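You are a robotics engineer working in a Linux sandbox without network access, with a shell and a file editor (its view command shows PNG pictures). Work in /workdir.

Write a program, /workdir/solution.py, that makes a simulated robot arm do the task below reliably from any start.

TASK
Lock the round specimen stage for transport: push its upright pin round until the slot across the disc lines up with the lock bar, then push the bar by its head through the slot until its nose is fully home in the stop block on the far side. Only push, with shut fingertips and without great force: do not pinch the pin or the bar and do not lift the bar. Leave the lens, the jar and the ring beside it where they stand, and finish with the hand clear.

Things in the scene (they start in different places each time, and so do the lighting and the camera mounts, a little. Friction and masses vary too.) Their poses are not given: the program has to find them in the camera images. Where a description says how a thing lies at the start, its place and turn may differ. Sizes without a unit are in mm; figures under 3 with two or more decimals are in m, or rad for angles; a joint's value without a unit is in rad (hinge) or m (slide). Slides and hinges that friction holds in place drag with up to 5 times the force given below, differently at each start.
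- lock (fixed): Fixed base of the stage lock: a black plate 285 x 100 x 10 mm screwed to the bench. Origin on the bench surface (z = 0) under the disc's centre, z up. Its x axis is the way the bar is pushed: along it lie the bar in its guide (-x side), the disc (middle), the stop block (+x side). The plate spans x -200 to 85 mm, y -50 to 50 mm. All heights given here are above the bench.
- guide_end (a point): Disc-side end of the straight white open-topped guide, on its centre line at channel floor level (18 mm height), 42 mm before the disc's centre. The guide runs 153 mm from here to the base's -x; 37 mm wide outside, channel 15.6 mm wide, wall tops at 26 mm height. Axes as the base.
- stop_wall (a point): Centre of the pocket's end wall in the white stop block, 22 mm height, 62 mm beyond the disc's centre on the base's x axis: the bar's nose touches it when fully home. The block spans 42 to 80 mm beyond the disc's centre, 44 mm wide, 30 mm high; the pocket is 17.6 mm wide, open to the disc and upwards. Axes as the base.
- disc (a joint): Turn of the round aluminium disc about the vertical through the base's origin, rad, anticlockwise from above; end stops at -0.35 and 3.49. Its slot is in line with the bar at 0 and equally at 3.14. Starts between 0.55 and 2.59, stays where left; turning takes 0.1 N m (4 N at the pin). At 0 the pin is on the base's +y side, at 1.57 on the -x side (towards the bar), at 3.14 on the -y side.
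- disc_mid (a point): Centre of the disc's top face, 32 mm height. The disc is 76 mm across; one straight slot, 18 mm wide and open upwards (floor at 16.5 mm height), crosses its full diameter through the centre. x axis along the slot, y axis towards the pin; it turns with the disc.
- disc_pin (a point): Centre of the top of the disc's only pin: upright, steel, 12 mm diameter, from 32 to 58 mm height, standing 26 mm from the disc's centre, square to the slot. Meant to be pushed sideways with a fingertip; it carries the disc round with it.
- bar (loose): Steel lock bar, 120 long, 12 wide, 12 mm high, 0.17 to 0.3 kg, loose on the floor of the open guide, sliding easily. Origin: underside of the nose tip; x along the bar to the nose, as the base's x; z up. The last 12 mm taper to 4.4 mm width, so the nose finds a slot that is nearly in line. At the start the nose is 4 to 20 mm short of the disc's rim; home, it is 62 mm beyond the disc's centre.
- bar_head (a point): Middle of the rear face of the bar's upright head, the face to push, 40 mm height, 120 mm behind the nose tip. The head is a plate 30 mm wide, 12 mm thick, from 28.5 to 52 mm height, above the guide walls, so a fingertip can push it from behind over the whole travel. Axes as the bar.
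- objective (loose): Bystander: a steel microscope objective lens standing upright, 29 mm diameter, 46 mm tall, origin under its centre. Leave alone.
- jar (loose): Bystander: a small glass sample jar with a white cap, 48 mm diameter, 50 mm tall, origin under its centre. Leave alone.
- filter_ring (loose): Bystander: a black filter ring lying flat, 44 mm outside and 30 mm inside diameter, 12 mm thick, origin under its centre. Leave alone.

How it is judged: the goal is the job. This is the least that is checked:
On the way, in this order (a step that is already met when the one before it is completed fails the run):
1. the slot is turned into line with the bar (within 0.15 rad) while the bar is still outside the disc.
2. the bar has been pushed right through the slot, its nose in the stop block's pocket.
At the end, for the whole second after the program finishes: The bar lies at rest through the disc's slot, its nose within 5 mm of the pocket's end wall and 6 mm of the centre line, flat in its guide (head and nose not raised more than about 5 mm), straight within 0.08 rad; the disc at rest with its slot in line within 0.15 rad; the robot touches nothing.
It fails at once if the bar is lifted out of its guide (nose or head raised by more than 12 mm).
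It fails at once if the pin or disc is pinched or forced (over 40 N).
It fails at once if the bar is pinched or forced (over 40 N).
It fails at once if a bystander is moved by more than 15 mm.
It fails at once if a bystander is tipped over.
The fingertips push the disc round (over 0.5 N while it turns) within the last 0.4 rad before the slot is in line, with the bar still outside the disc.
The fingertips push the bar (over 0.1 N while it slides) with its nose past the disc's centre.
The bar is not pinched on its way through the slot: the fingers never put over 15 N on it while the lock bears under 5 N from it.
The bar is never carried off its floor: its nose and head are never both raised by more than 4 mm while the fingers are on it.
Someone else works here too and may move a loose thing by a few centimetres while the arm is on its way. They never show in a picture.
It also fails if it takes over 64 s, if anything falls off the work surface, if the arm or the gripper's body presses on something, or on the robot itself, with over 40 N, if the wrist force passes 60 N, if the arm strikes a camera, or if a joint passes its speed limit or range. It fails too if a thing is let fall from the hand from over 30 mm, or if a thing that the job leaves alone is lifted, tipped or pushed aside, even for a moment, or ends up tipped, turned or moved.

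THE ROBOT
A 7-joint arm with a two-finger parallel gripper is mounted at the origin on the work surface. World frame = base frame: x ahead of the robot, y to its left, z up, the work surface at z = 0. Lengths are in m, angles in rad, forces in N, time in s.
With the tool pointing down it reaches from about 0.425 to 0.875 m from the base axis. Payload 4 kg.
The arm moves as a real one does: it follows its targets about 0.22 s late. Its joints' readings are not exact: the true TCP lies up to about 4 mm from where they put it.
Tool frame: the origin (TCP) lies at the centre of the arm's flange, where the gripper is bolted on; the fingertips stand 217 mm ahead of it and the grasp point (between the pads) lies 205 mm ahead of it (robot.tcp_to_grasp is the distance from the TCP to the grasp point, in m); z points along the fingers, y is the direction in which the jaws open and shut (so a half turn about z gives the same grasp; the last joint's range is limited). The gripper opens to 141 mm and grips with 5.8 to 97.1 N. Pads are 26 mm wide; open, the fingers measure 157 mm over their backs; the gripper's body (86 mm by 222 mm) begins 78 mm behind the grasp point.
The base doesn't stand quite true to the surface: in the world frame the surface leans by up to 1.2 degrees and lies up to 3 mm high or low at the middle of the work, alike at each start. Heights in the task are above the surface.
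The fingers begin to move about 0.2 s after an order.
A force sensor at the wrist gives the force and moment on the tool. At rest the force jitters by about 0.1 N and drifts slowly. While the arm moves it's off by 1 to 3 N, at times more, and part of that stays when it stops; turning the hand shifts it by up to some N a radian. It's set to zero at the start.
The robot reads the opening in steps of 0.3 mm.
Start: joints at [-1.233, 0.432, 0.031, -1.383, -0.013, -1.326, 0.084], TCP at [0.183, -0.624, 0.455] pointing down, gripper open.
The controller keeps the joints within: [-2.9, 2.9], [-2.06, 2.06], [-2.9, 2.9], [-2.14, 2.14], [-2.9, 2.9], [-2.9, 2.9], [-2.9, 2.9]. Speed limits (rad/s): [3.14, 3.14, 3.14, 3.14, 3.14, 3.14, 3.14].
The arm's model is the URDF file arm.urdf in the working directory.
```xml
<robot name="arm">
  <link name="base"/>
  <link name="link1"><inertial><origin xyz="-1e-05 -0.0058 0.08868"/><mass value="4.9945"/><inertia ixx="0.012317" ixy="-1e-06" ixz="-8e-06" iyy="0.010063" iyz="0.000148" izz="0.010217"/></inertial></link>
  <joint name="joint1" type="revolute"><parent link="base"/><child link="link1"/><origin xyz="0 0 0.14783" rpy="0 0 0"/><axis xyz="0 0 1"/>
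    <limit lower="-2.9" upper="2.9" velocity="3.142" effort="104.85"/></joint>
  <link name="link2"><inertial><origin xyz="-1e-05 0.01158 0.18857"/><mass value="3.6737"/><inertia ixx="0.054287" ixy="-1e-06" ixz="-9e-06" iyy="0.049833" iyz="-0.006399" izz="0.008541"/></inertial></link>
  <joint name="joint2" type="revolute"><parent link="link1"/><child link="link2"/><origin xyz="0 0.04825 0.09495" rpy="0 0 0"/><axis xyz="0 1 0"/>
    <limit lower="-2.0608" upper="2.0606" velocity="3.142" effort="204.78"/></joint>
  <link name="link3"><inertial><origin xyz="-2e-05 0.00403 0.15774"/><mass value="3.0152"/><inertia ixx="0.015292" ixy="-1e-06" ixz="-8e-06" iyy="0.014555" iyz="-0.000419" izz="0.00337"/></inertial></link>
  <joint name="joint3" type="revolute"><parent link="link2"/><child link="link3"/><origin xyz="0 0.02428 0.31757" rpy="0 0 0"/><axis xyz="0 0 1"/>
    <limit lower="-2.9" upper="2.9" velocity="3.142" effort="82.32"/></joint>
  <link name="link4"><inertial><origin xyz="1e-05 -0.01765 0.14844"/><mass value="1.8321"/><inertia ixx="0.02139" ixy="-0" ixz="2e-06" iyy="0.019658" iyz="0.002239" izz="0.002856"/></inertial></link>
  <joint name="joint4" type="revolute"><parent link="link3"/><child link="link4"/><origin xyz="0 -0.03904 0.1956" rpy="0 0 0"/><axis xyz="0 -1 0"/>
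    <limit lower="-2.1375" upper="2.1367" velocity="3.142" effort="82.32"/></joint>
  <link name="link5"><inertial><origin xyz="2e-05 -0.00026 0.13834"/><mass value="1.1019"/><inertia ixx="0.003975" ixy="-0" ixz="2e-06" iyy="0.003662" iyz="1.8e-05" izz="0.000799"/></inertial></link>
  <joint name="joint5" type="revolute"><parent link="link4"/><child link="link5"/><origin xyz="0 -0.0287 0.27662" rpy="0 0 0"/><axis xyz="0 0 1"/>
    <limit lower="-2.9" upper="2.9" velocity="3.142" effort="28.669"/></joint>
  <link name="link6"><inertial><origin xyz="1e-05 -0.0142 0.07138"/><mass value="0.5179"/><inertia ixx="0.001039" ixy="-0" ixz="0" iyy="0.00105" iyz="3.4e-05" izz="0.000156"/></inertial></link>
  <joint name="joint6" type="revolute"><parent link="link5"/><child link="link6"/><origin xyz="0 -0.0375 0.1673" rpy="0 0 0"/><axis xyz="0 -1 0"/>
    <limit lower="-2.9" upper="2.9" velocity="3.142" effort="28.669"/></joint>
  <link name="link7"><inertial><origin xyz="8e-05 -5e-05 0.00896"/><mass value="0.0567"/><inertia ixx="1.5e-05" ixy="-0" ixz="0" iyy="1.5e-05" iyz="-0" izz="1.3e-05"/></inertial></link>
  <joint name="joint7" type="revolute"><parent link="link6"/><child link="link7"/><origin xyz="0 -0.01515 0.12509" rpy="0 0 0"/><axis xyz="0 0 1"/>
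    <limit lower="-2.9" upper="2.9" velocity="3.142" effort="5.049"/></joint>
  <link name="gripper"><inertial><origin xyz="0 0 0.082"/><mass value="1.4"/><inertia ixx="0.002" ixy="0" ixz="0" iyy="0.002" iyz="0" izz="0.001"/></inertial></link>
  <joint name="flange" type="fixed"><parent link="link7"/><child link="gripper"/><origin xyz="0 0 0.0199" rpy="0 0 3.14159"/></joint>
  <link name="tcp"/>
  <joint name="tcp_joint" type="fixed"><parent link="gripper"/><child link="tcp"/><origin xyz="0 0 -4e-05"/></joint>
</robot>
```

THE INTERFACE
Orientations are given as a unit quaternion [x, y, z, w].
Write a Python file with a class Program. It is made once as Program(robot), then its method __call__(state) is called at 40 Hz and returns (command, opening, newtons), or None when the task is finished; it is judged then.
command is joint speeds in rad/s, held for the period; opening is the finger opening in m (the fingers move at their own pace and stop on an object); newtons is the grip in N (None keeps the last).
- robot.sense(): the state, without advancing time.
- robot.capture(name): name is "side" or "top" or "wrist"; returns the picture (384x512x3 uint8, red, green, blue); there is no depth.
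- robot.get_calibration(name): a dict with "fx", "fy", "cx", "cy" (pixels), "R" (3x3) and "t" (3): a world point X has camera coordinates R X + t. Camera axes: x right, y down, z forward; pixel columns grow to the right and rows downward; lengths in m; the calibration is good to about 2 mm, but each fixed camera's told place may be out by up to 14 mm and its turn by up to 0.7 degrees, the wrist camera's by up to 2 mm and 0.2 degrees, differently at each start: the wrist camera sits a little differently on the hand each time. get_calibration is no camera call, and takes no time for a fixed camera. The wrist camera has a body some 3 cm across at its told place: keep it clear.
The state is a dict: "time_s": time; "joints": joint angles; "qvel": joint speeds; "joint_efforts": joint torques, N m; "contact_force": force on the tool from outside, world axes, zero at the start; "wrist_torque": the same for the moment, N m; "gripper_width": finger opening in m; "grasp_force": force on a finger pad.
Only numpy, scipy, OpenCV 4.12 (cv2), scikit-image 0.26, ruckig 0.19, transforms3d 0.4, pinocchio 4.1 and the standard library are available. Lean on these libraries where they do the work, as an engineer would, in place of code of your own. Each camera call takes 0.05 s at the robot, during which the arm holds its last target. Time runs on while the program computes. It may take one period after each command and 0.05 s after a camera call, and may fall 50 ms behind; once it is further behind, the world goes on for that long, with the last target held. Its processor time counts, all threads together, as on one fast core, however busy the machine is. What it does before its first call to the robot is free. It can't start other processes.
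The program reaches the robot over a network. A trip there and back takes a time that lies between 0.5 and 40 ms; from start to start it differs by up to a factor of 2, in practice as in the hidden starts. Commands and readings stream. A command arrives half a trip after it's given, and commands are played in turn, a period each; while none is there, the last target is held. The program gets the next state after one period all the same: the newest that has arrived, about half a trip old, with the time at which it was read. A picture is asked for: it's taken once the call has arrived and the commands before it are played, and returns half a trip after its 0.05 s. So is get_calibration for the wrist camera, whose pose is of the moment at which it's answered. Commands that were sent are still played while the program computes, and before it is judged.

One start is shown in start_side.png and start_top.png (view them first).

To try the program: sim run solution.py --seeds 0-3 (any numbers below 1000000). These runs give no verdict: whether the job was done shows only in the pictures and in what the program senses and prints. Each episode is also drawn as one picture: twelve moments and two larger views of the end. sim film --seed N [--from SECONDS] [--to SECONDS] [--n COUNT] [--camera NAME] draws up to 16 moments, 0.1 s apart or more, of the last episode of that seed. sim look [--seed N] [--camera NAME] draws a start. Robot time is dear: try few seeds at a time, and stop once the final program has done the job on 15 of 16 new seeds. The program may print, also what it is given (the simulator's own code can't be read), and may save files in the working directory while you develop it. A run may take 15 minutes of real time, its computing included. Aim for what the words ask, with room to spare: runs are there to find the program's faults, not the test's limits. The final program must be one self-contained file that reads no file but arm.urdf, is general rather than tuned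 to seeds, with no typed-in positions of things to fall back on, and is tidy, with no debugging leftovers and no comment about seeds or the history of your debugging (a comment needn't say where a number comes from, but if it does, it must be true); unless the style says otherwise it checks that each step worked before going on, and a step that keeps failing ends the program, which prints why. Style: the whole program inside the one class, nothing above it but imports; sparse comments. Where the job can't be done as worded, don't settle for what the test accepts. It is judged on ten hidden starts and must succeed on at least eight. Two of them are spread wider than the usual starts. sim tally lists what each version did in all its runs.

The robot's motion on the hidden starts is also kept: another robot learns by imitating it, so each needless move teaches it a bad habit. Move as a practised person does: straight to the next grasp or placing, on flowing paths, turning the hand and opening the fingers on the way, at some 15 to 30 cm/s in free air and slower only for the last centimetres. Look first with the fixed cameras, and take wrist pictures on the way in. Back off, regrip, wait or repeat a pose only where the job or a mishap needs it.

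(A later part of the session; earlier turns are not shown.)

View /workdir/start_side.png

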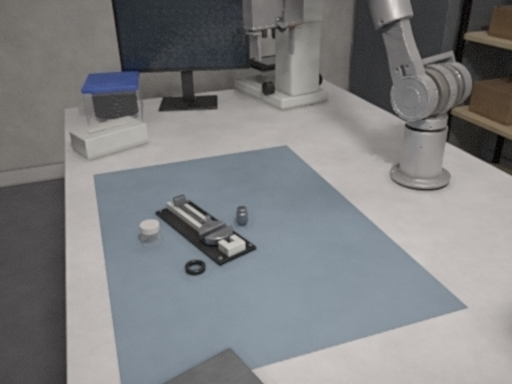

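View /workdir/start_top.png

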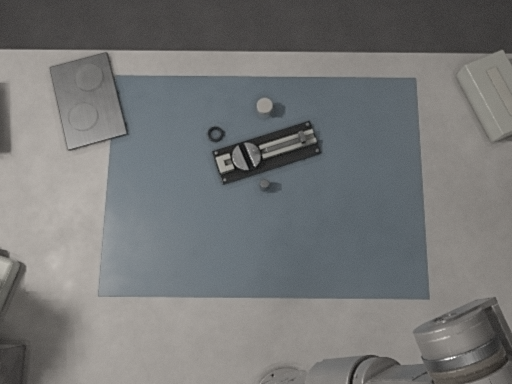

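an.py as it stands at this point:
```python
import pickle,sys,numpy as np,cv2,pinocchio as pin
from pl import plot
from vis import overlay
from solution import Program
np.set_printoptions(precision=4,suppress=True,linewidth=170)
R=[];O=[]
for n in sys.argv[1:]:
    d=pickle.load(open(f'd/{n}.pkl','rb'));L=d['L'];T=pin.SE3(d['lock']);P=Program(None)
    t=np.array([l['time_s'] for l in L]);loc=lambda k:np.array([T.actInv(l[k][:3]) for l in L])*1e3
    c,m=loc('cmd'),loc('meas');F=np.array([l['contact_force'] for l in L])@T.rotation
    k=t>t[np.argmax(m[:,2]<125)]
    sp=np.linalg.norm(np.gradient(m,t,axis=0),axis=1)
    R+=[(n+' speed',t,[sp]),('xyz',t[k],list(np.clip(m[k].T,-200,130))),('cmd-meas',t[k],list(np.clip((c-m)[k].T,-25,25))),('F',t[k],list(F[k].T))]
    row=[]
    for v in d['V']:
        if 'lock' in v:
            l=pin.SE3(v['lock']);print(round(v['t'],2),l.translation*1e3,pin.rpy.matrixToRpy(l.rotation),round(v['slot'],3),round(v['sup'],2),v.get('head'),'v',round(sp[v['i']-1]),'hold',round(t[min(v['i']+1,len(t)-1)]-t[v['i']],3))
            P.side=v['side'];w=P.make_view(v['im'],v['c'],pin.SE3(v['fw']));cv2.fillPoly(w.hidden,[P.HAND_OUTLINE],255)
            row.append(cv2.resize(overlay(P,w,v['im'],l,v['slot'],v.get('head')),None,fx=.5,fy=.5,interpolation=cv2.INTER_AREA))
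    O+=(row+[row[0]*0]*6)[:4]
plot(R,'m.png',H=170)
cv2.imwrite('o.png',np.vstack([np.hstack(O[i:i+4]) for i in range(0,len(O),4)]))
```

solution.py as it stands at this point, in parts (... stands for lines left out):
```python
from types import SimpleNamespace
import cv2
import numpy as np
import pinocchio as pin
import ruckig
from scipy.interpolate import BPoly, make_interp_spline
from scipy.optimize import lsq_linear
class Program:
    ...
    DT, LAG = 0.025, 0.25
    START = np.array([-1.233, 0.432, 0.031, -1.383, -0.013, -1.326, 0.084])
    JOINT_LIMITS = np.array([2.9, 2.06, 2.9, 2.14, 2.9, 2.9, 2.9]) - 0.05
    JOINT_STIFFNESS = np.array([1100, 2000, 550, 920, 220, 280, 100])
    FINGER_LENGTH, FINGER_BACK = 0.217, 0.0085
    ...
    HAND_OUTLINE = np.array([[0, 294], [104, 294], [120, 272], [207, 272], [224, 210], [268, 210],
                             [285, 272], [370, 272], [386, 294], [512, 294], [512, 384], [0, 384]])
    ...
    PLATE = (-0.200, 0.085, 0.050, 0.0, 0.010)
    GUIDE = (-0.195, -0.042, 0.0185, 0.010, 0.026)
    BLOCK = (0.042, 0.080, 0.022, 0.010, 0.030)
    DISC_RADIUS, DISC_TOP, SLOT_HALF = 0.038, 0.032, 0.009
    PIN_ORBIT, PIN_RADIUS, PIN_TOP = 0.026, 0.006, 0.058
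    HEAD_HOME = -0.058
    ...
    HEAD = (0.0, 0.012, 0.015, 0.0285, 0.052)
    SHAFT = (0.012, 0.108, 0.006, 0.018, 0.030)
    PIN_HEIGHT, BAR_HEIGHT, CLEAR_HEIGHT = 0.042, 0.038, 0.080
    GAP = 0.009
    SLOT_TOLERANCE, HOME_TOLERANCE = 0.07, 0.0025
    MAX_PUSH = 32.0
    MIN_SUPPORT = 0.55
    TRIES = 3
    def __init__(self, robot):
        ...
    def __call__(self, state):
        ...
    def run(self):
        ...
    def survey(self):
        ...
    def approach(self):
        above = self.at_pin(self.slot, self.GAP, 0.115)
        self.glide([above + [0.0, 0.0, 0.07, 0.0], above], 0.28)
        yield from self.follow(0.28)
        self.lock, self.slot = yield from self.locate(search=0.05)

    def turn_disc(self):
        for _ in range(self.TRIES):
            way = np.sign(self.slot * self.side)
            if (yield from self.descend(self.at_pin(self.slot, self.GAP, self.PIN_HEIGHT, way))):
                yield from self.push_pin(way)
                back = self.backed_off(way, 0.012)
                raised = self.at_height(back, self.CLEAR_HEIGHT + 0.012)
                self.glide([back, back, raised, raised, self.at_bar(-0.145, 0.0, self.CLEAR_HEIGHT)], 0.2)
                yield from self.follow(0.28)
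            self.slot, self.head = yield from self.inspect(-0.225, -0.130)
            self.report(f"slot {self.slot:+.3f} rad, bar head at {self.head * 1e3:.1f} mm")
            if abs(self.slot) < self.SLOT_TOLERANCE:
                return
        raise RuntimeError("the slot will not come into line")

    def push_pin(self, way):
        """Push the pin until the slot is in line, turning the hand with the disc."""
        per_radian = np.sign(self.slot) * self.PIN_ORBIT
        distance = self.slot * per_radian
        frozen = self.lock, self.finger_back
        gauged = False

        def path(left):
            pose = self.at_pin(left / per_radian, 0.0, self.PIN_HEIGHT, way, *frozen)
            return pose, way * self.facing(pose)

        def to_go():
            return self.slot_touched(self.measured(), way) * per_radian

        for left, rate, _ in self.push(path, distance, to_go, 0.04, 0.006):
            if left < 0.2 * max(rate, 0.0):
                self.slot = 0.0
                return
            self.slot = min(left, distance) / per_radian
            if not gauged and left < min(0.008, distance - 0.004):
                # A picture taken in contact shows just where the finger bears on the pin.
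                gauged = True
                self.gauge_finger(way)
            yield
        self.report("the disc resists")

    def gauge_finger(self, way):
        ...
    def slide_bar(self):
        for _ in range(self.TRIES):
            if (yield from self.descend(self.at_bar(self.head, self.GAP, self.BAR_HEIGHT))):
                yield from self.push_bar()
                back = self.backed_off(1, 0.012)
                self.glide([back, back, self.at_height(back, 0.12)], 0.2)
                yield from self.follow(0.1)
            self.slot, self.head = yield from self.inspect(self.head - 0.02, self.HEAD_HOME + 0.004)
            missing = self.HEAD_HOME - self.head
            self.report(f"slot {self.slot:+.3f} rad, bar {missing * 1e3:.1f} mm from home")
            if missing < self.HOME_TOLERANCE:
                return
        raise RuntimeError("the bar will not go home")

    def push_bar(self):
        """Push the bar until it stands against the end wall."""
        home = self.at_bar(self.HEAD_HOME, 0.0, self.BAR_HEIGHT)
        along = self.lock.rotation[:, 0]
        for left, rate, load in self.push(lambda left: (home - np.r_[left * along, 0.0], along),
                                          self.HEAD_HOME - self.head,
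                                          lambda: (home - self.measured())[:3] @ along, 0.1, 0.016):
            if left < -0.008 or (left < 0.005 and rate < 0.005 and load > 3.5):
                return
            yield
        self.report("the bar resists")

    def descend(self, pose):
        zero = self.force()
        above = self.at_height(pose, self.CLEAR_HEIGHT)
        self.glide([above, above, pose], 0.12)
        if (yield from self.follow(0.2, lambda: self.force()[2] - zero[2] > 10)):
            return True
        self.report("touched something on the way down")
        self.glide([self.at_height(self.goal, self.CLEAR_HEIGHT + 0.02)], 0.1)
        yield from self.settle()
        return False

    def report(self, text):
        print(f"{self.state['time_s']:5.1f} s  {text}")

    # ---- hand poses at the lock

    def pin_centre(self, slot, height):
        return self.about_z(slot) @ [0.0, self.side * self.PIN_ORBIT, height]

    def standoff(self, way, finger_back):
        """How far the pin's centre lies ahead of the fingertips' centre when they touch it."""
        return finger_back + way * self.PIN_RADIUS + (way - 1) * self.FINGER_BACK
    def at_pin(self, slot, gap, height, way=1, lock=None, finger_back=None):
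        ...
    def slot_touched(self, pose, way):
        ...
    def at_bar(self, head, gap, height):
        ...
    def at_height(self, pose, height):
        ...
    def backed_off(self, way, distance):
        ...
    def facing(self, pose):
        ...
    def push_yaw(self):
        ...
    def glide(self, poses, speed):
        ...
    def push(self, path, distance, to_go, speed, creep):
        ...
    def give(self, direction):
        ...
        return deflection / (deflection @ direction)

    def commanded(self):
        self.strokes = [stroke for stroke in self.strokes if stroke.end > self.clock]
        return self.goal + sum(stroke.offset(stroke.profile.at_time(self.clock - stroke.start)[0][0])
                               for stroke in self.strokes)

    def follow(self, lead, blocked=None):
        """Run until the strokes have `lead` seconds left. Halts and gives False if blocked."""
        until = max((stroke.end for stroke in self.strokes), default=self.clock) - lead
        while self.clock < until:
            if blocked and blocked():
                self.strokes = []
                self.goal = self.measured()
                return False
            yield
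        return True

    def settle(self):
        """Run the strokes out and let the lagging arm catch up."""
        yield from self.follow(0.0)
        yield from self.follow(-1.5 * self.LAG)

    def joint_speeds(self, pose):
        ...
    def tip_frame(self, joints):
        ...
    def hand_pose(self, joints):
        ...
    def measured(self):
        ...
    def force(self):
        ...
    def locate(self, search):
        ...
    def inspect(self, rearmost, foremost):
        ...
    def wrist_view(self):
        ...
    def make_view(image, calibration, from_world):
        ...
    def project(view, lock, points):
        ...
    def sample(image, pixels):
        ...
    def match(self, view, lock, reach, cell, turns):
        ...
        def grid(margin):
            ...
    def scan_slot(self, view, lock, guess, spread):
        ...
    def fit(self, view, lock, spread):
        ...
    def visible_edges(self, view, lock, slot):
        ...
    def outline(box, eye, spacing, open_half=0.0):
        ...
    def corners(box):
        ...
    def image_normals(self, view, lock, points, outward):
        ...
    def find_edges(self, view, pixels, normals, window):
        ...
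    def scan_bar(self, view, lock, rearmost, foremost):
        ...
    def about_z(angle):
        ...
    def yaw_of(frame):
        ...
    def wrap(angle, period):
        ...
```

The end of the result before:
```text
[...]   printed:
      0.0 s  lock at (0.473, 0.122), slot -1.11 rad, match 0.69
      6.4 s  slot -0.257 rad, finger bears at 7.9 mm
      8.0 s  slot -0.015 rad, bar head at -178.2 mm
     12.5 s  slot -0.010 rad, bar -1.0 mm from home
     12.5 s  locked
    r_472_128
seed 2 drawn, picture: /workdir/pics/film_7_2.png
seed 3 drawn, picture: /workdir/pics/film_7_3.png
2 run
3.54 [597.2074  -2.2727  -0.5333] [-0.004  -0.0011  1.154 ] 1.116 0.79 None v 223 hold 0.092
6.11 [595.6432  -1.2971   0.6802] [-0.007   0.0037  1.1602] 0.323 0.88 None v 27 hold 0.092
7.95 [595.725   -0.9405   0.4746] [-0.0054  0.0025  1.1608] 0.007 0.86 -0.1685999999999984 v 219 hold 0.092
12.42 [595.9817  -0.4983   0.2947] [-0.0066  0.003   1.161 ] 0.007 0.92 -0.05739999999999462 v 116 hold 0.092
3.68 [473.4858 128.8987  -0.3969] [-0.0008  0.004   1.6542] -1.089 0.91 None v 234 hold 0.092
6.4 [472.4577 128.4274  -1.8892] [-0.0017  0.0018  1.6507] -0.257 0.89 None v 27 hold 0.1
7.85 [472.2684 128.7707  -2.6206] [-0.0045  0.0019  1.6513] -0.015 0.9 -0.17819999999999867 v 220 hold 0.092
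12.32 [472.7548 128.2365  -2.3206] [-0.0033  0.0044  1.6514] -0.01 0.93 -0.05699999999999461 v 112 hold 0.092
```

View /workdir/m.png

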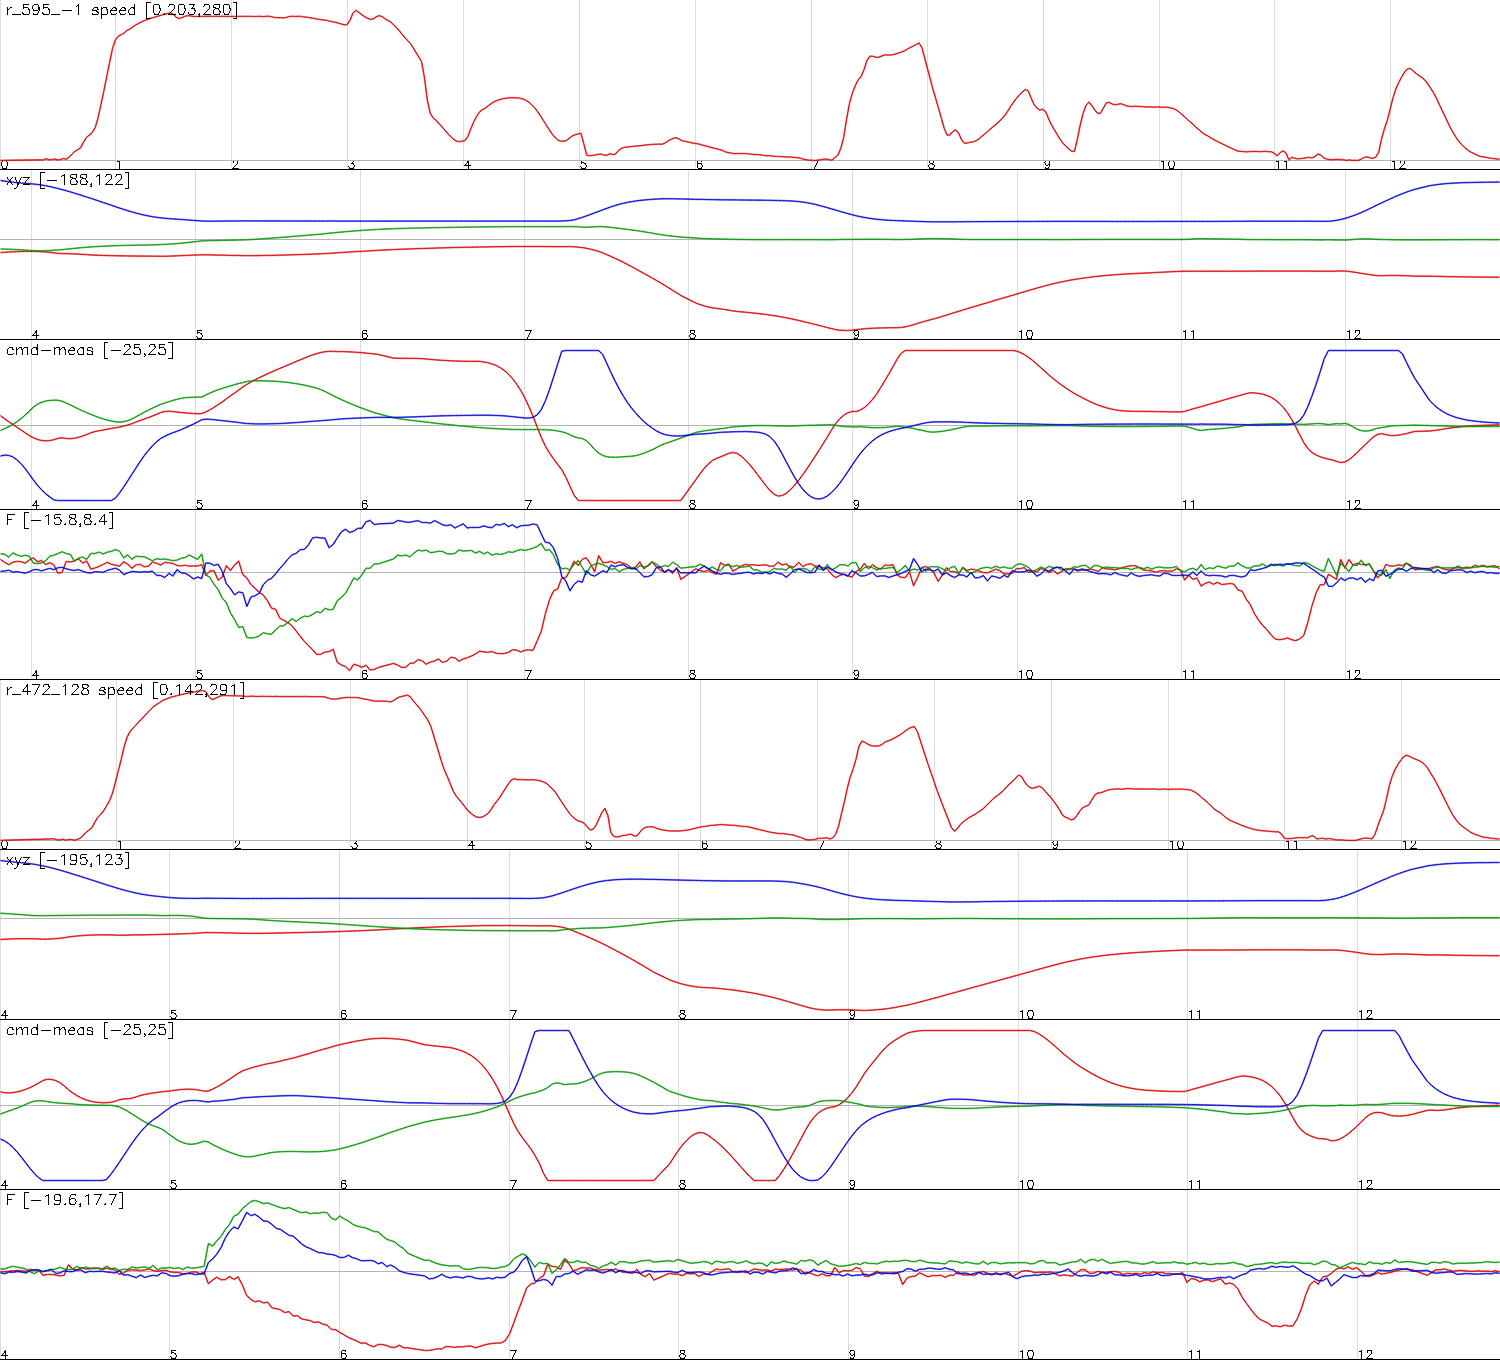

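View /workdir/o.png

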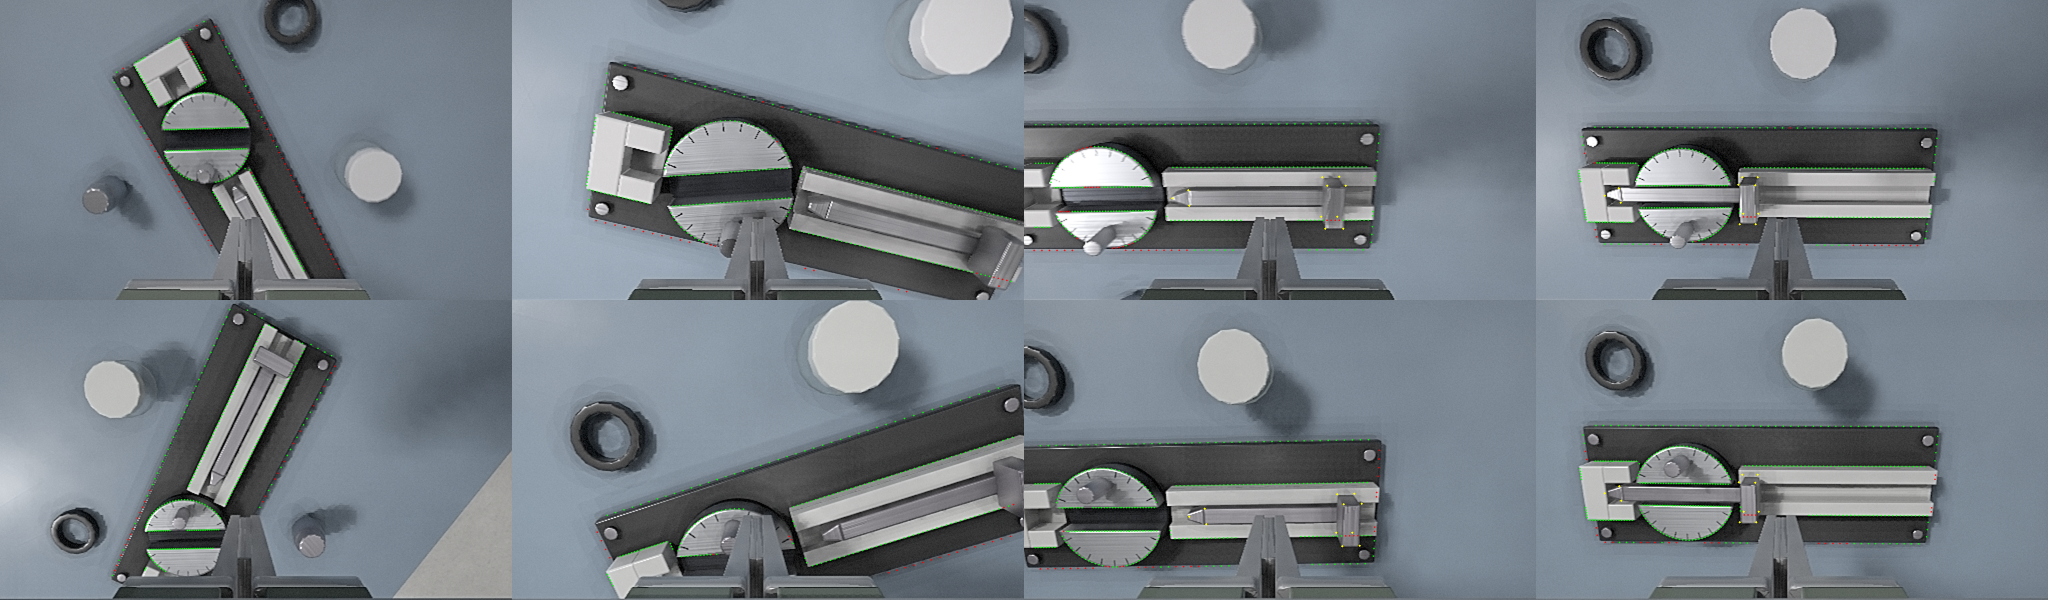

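```bash
cd /workdir; python - <<'E'
s=open('solution.py').read()
def rep(x,y,n=1):
    global s
    assert s.count(x)==n,x
    s=s.replace(x,y)
a=s.index("    def descend(self"); b=s.index("    def report(self")
s=s[:a]+'''    def descend(self, pose):
        """Curve down into place; gives False, with the hand raised again, if it lands on something."""
        zero = self.force()
        above = self.at_height(pose, self.CLEAR_HEIGHT)
        self.glide([above, above, pose], 0.12)
        deadline = self.strokes[-1].end + 1.0
        while self.clock < deadline and self.force()[2] - zero[2] < 8:
            if np.linalg.norm(self.measured()[:3] - pose[:3]) < 0.012:
                return True
            yield
        self.report("touched something on the way down")
        self.strokes, self.goal = [], self.measured()
        self.glide([self.at_height(self.goal, self.CLEAR_HEIGHT + 0.02)], 0.15)
        yield from self.settle()
        return False

'''+s[b:]
a=s.index("    def follow(self"); b=s.index("    def settle(self")
s=s[:a]+'''    def follow(self, lead):
        """Run until the strokes have `lead` seconds left."""
        until = max((stroke.end for stroke in self.strokes), default=self.clock) - lead
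        while self.clock < until:
            yield

'''+s[b:]
rep('''        yield from self.follow(0.0)
        yield from self.follow(-1.5 * self.LAG)''','''        yield from self.follow(-1.5 * self.LAG)''')
rep("self.follow(0.28)","self.follow(0.42)",2)
rep("self.at_bar(-0.145,","self.at_bar(-0.155,")
rep("if left < 0.2 * max(rate, 0.0):","if left < np.clip(0.2 * rate, 0.0, 0.003):")
rep("load > 3.5","load > 2.5")
rep("self.inspect(self.head - 0.02,","self.inspect(self.head - 0.04,")
open('solution.py','w').write(s)
E
python mock.py | cut -c1-110 && cat solution.py wrap.txt > dbg.py && sim run dbg.py --seeds 4-9 | tee out.txt; python an.py $(grep -o 'r_[0-9_-]*$' out.txt); python -c "
import cv2,numpy as np
m=cv2.imread('m.png');r=[m[i*170:(i+1)*170] for i in range(len(m)//170)]
cv2.imwrite('m.png',np.vstack([np.hstack([cv2.resize(r[i+k],(1000,170),interpolation=cv2.INTER_AREA) for k in (0,3)]) for i in range(0,len(r),4)]))"
```

View /workdir/m.png

View /workdir/o.png

```text
  0.0 s  lock at (0.600, 0.000), slot +1.10 rad, match 1.00
  5.1 s  slot +0.337 rad, finger bears at 7.7 mm
  6.8 s  slot -0.014 rad, bar head at -170.0 mm
 11.3 s  slot -0.014 rad, bar 0.0 mm from home
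 11.3 s  locked
(11.725000000000001, 'locked', np.float64(1.6), array([1.23, 0.51, 0.03, 1.85, 0.02, 1.33, 0.69]))
  0.0 s  lock at (0.500, 0.100), slot -0.60 rad, match 1.00
  4.9 s  slot -0.337 rad, finger bears at 7.7 mm
  6.6 s  slot +0.150 rad, bar head at -170.0 mm
 11.0 s  slot -0.012 rad, bar head at -170.0 mm
 15.5 s  slot -0.012 rad, bar 0.0 mm from home
 15.5 s  locked
(15.925, 'locked', np.float64(1.4), array([1.23, 0.47, 0.03, 1.97, 0.02, 1.33, 0.53]))
(0.44, 0.25, 0.6, -1.5) (12.625, 'locked', np.float64(1.63), array([1.23, 0.43, 0.03, 2.09, 0.08, 1.33, 1.64])
(0.44, -0.2, 2.6, 1.5) (11.125, 'locked', np.float64(1.46), array([1.23, 0.63, 0.03, 2.  , 0.02, 1.33, 1.4 ]))
(0.75, 0.2, 2.5, 1.4) (13.100000000000001, 'locked', np.float64(1.54), array([1.23, 1.12, 0.03, 1.76, 0.03, 1.
(0.8, -0.1, -1.5, 0.6) (11.775, 'locked', np.float64(1.42), array([1.23, 0.92, 0.03, 1.59, 0.03, 1.33, 0.69]))
(0.6, 0, 0.1, -1.2) (12.225000000000001, 'locked', np.float64(1.62), array([1.23, 0.5 , 0.03, 2.09, 0.03, 1.33
(0.6, 0, 3.0, 1.2) (12.25, 'locked', np.float64(1.48), array([1.23, 0.83, 0.03, 1.79, 0.03, 1.33, 1.39]))
seed 4: ran (13.18 s, 0.28 s of it while the program computed)
  peaks (forces smoothed over 0.04 s; joint_speed as a share of its limit): {'wrist_N': 12.97, 'joint_speed': 0.46}
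  printed:
      0.0 s  lock at (0.489, 0.080), slot -0.81 rad, match 0.71
      5.7 s  slot -0.302 rad, finger bears at 8.7 mm
      7.4 s  slot -0.009 rad, bar head at -169.0 mm
     11.5 s  slot -0.010 rad, bar -0.6 mm from home
     11.5 s  locked
    r_497_75
seed 5: ran (14.15 s, 0.37 s of it while the program computed)
  peaks (forces smoothed over 0.04 s; joint_speed as a share of its limit): {'wrist_N': 14.89, 'joint_speed': 0.41}
  printed:
      0.0 s  lock at (0.469, 0.164), slot +0.66 rad, match 0.74
      6.1 s  slot +0.289 rad, finger bears at 7.8 mm
      8.1 s  slot -0.017 rad, bar head at -179.4 mm
     12.4 s  slot -0.012 rad, bar -0.6 mm from home
     12.4 s  locked
    r_471_162
seed 6: ran (13.13 s, 0.24 s of it while the program computed)
  peaks (forces smoothed over 0.04 s; joint_speed as a share of its limit): {'wrist_N': 11.13, 'joint_speed': 0.36}
  printed:
      0.0 s  lock at (0.550, 0.112), slot -1.21 rad, match 0.73
      6.0 s  slot -0.241 rad, finger bears at 7.8 mm
      7.4 s  slot -0.017 rad, bar head at -163.0 mm
     11.4 s  slot -0.016 rad, bar -1.0 mm from home
     11.4 s  locked
    r_552_112
seed 7: ran (13.17 s, 0.28 s of it while the program computed)
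  peaks (forces smoothed over 0.04 s; joint_speed as a share of its limit): {'wrist_N': 22.36, 'joint_speed': 0.38}
  printed:
      0.0 s  lock at (0.452, 0.022), slot -0.97 rad, match 0.68
      5.8 s  slot -0.315 rad, finger bears at 8.7 mm
      7.3 s  slot +0.014 rad, bar head at -174.6 mm
     11.5 s  slot +0.013 rad, bar -1.0 mm from home
     11.5 s  locked
    r_450_22
seed 8: ran (12.93 s, 0.1 s of it while the program computed)
  peaks (forces smoothed over 0.04 s; joint_speed as a share of its limit): {'wrist_N': 15.09, 'joint_speed': 0.39}
  printed:
      0.0 s  lock at (0.483, 0.023), slot +0.77 rad, match 0.74
      5.4 s  slot +0.303 rad, finger bears at 8.7 mm
      7.2 s  slot +0.020 rad, bar head at -164.2 mm
     11.2 s  slot +0.017 rad, bar -1.0 mm from home
     11.2 s  locked
    r_484_29
seed 9: ran (13.93 s, 0.09 s of it while the program computed)
  peaks (forces smoothed over 0.04 s; joint_speed as a share of its limit): {'wrist_N': 21.47, 'joint_speed': 0.42}
  printed:
      0.0 s  lock at (0.642, 0.064), slot +0.65 rad, match 0.67
      6.1 s  slot +0.335 rad, finger bears at 7.3 mm
      8.1 s  slot -0.010 rad, bar head at -167.0 mm
     12.2 s  slot -0.004 rad, bar -1.0 mm from home
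     12.2 s  locked
    r_630_52
seed 4 drawn, picture: /workdir/pics/film_13_4.png
seed 5 drawn, picture: /workdir/pics/film_13_5.png
seed 6 drawn, picture: /workdir/pics/film_13_6.png
seed 7 drawn, picture: /workdir/pics/film_13_7.png
seed 8 drawn, picture: /workdir/pics/film_13_8.png
seed 9 drawn, picture: /workdir/pics/film_13_9.png
6 run
3.36 [497.6569  73.9166  -2.0053] [-0.0017 -0.0003  1.153 ] -0.807 0.93 None v 274 hold 0.083
5.67 [497.8405  75.1767  -3.4264] [-0.0041 -0.0022  1.1524] -0.302 0.87 None v 27 hold 0.092
7.23 [497.7421  75.397   -3.4678] [-0.0051  0.0012  1.154 ] -0.009 0.88 -0.1689999999999984 v 217 hold 0.092
11.32 [498.0514  75.3177  -3.5406] [-0.007   0.0005  1.1533] -0.01 0.94 -0.05739999999999407 v 117 hold 0.092
3.74 [472.5427 162.724   -3.7243] [-0.0058  0.0023  1.3522] 0.654 0.75 None v 275 hold 0.092
6.08 [471.8377 162.2792  -4.0225] [-0.0056  0.0025  1.3548] 0.289 0.88 None v 21 hold 0.092
8.0 [471.8645 163.6729  -6.4053] [-0.0056  0.0056  1.3546] -0.017 0.83 -0.1793999999999987 v 200 hold 0.092
12.29 [471.7975 163.1074  -6.0064] [-0.0059  0.0061  1.3548] -0.012 0.84 -0.05739999999999407 v 115 hold 0.092
3.48 [553.1533 113.2657   1.4388] [-0.0031  0.0023  1.4482] -1.2 0.97 None v 269 hold 0.092
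6.0 [552.1624 112.0241  -0.0184] [-0.0024  0.0019  1.438 ] -0.241 0.86 None v 30 hold 0.083
7.26 [552.3636 111.7711  -0.2367] [-0.0054  0.0038  1.4452] -0.017 0.89 -0.16299999999999823 v 215 hold 0.092
11.28 [552.494  111.6935  -0.3334] [-0.005   0.0034  1.4453] -0.016 0.91 -0.056999999999994055 v 118 hold 0.092
3.1 [450.8014  21.3208  -0.0665] [-0.0024  0.0024  1.2993] -0.96 0.92 None v 270 hold 0.083
5.76 [450.6075  22.7849  -1.267 ] [-0.002   0.0014  1.2971] -0.315 0.9 None v 32 hold 0.092
7.15 [450.1839  22.7095  -2.0993] [-0.0049  0.0034  1.2973] 0.014 0.91 -0.17459999999999856 v 196 hold 0.092
11.32 [450.5319  22.7442  -2.1327] [-0.0024  0.0023  1.2976] 0.013 0.92 -0.056999999999994055 v 108 hold 0.092
3.15 [485.3227  29.9327  -0.7111] [-0.006   0.0065  1.8599] 0.773 0.97 None v 259 hold 0.092
5.39 [484.2277  29.7819  -0.9167] [-0.0061  0.0093  1.8542] 0.303 0.92 None v 27 hold 0.092
7.01 [484.5339  29.2516  -1.1061] [-0.0041  0.0081  1.8562] 0.02 0.92 -0.16419999999999826 v 196 hold 0.092
11.07 [484.2176  29.9683  -1.2491] [-0.0047  0.0098  1.8559] 0.017 0.93 -0.056999999999994055 v 116 hold 0.092
3.5 [632.1268  53.3503   1.2901] [-0.0069  0.0072  1.8494] 0.604 0.97 None v 261 hold 0.1
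6.08 [630.523   52.4613   0.7105] [-0.0061  0.0077  1.8435] 0.335 0.87 None v 17 hold 0.108
7.96 [630.9619  52.012    0.2566] [-0.0083  0.0038  1.8436] -0.01 0.69 -0.16699999999999834 v 214 hold 0.1
12.06 [630.4163  52.7489  -0.5514] [-0.0072  0.0045  1.8433] -0.004 0.87 -0.056999999999994055 v 122 hold 0.1
```

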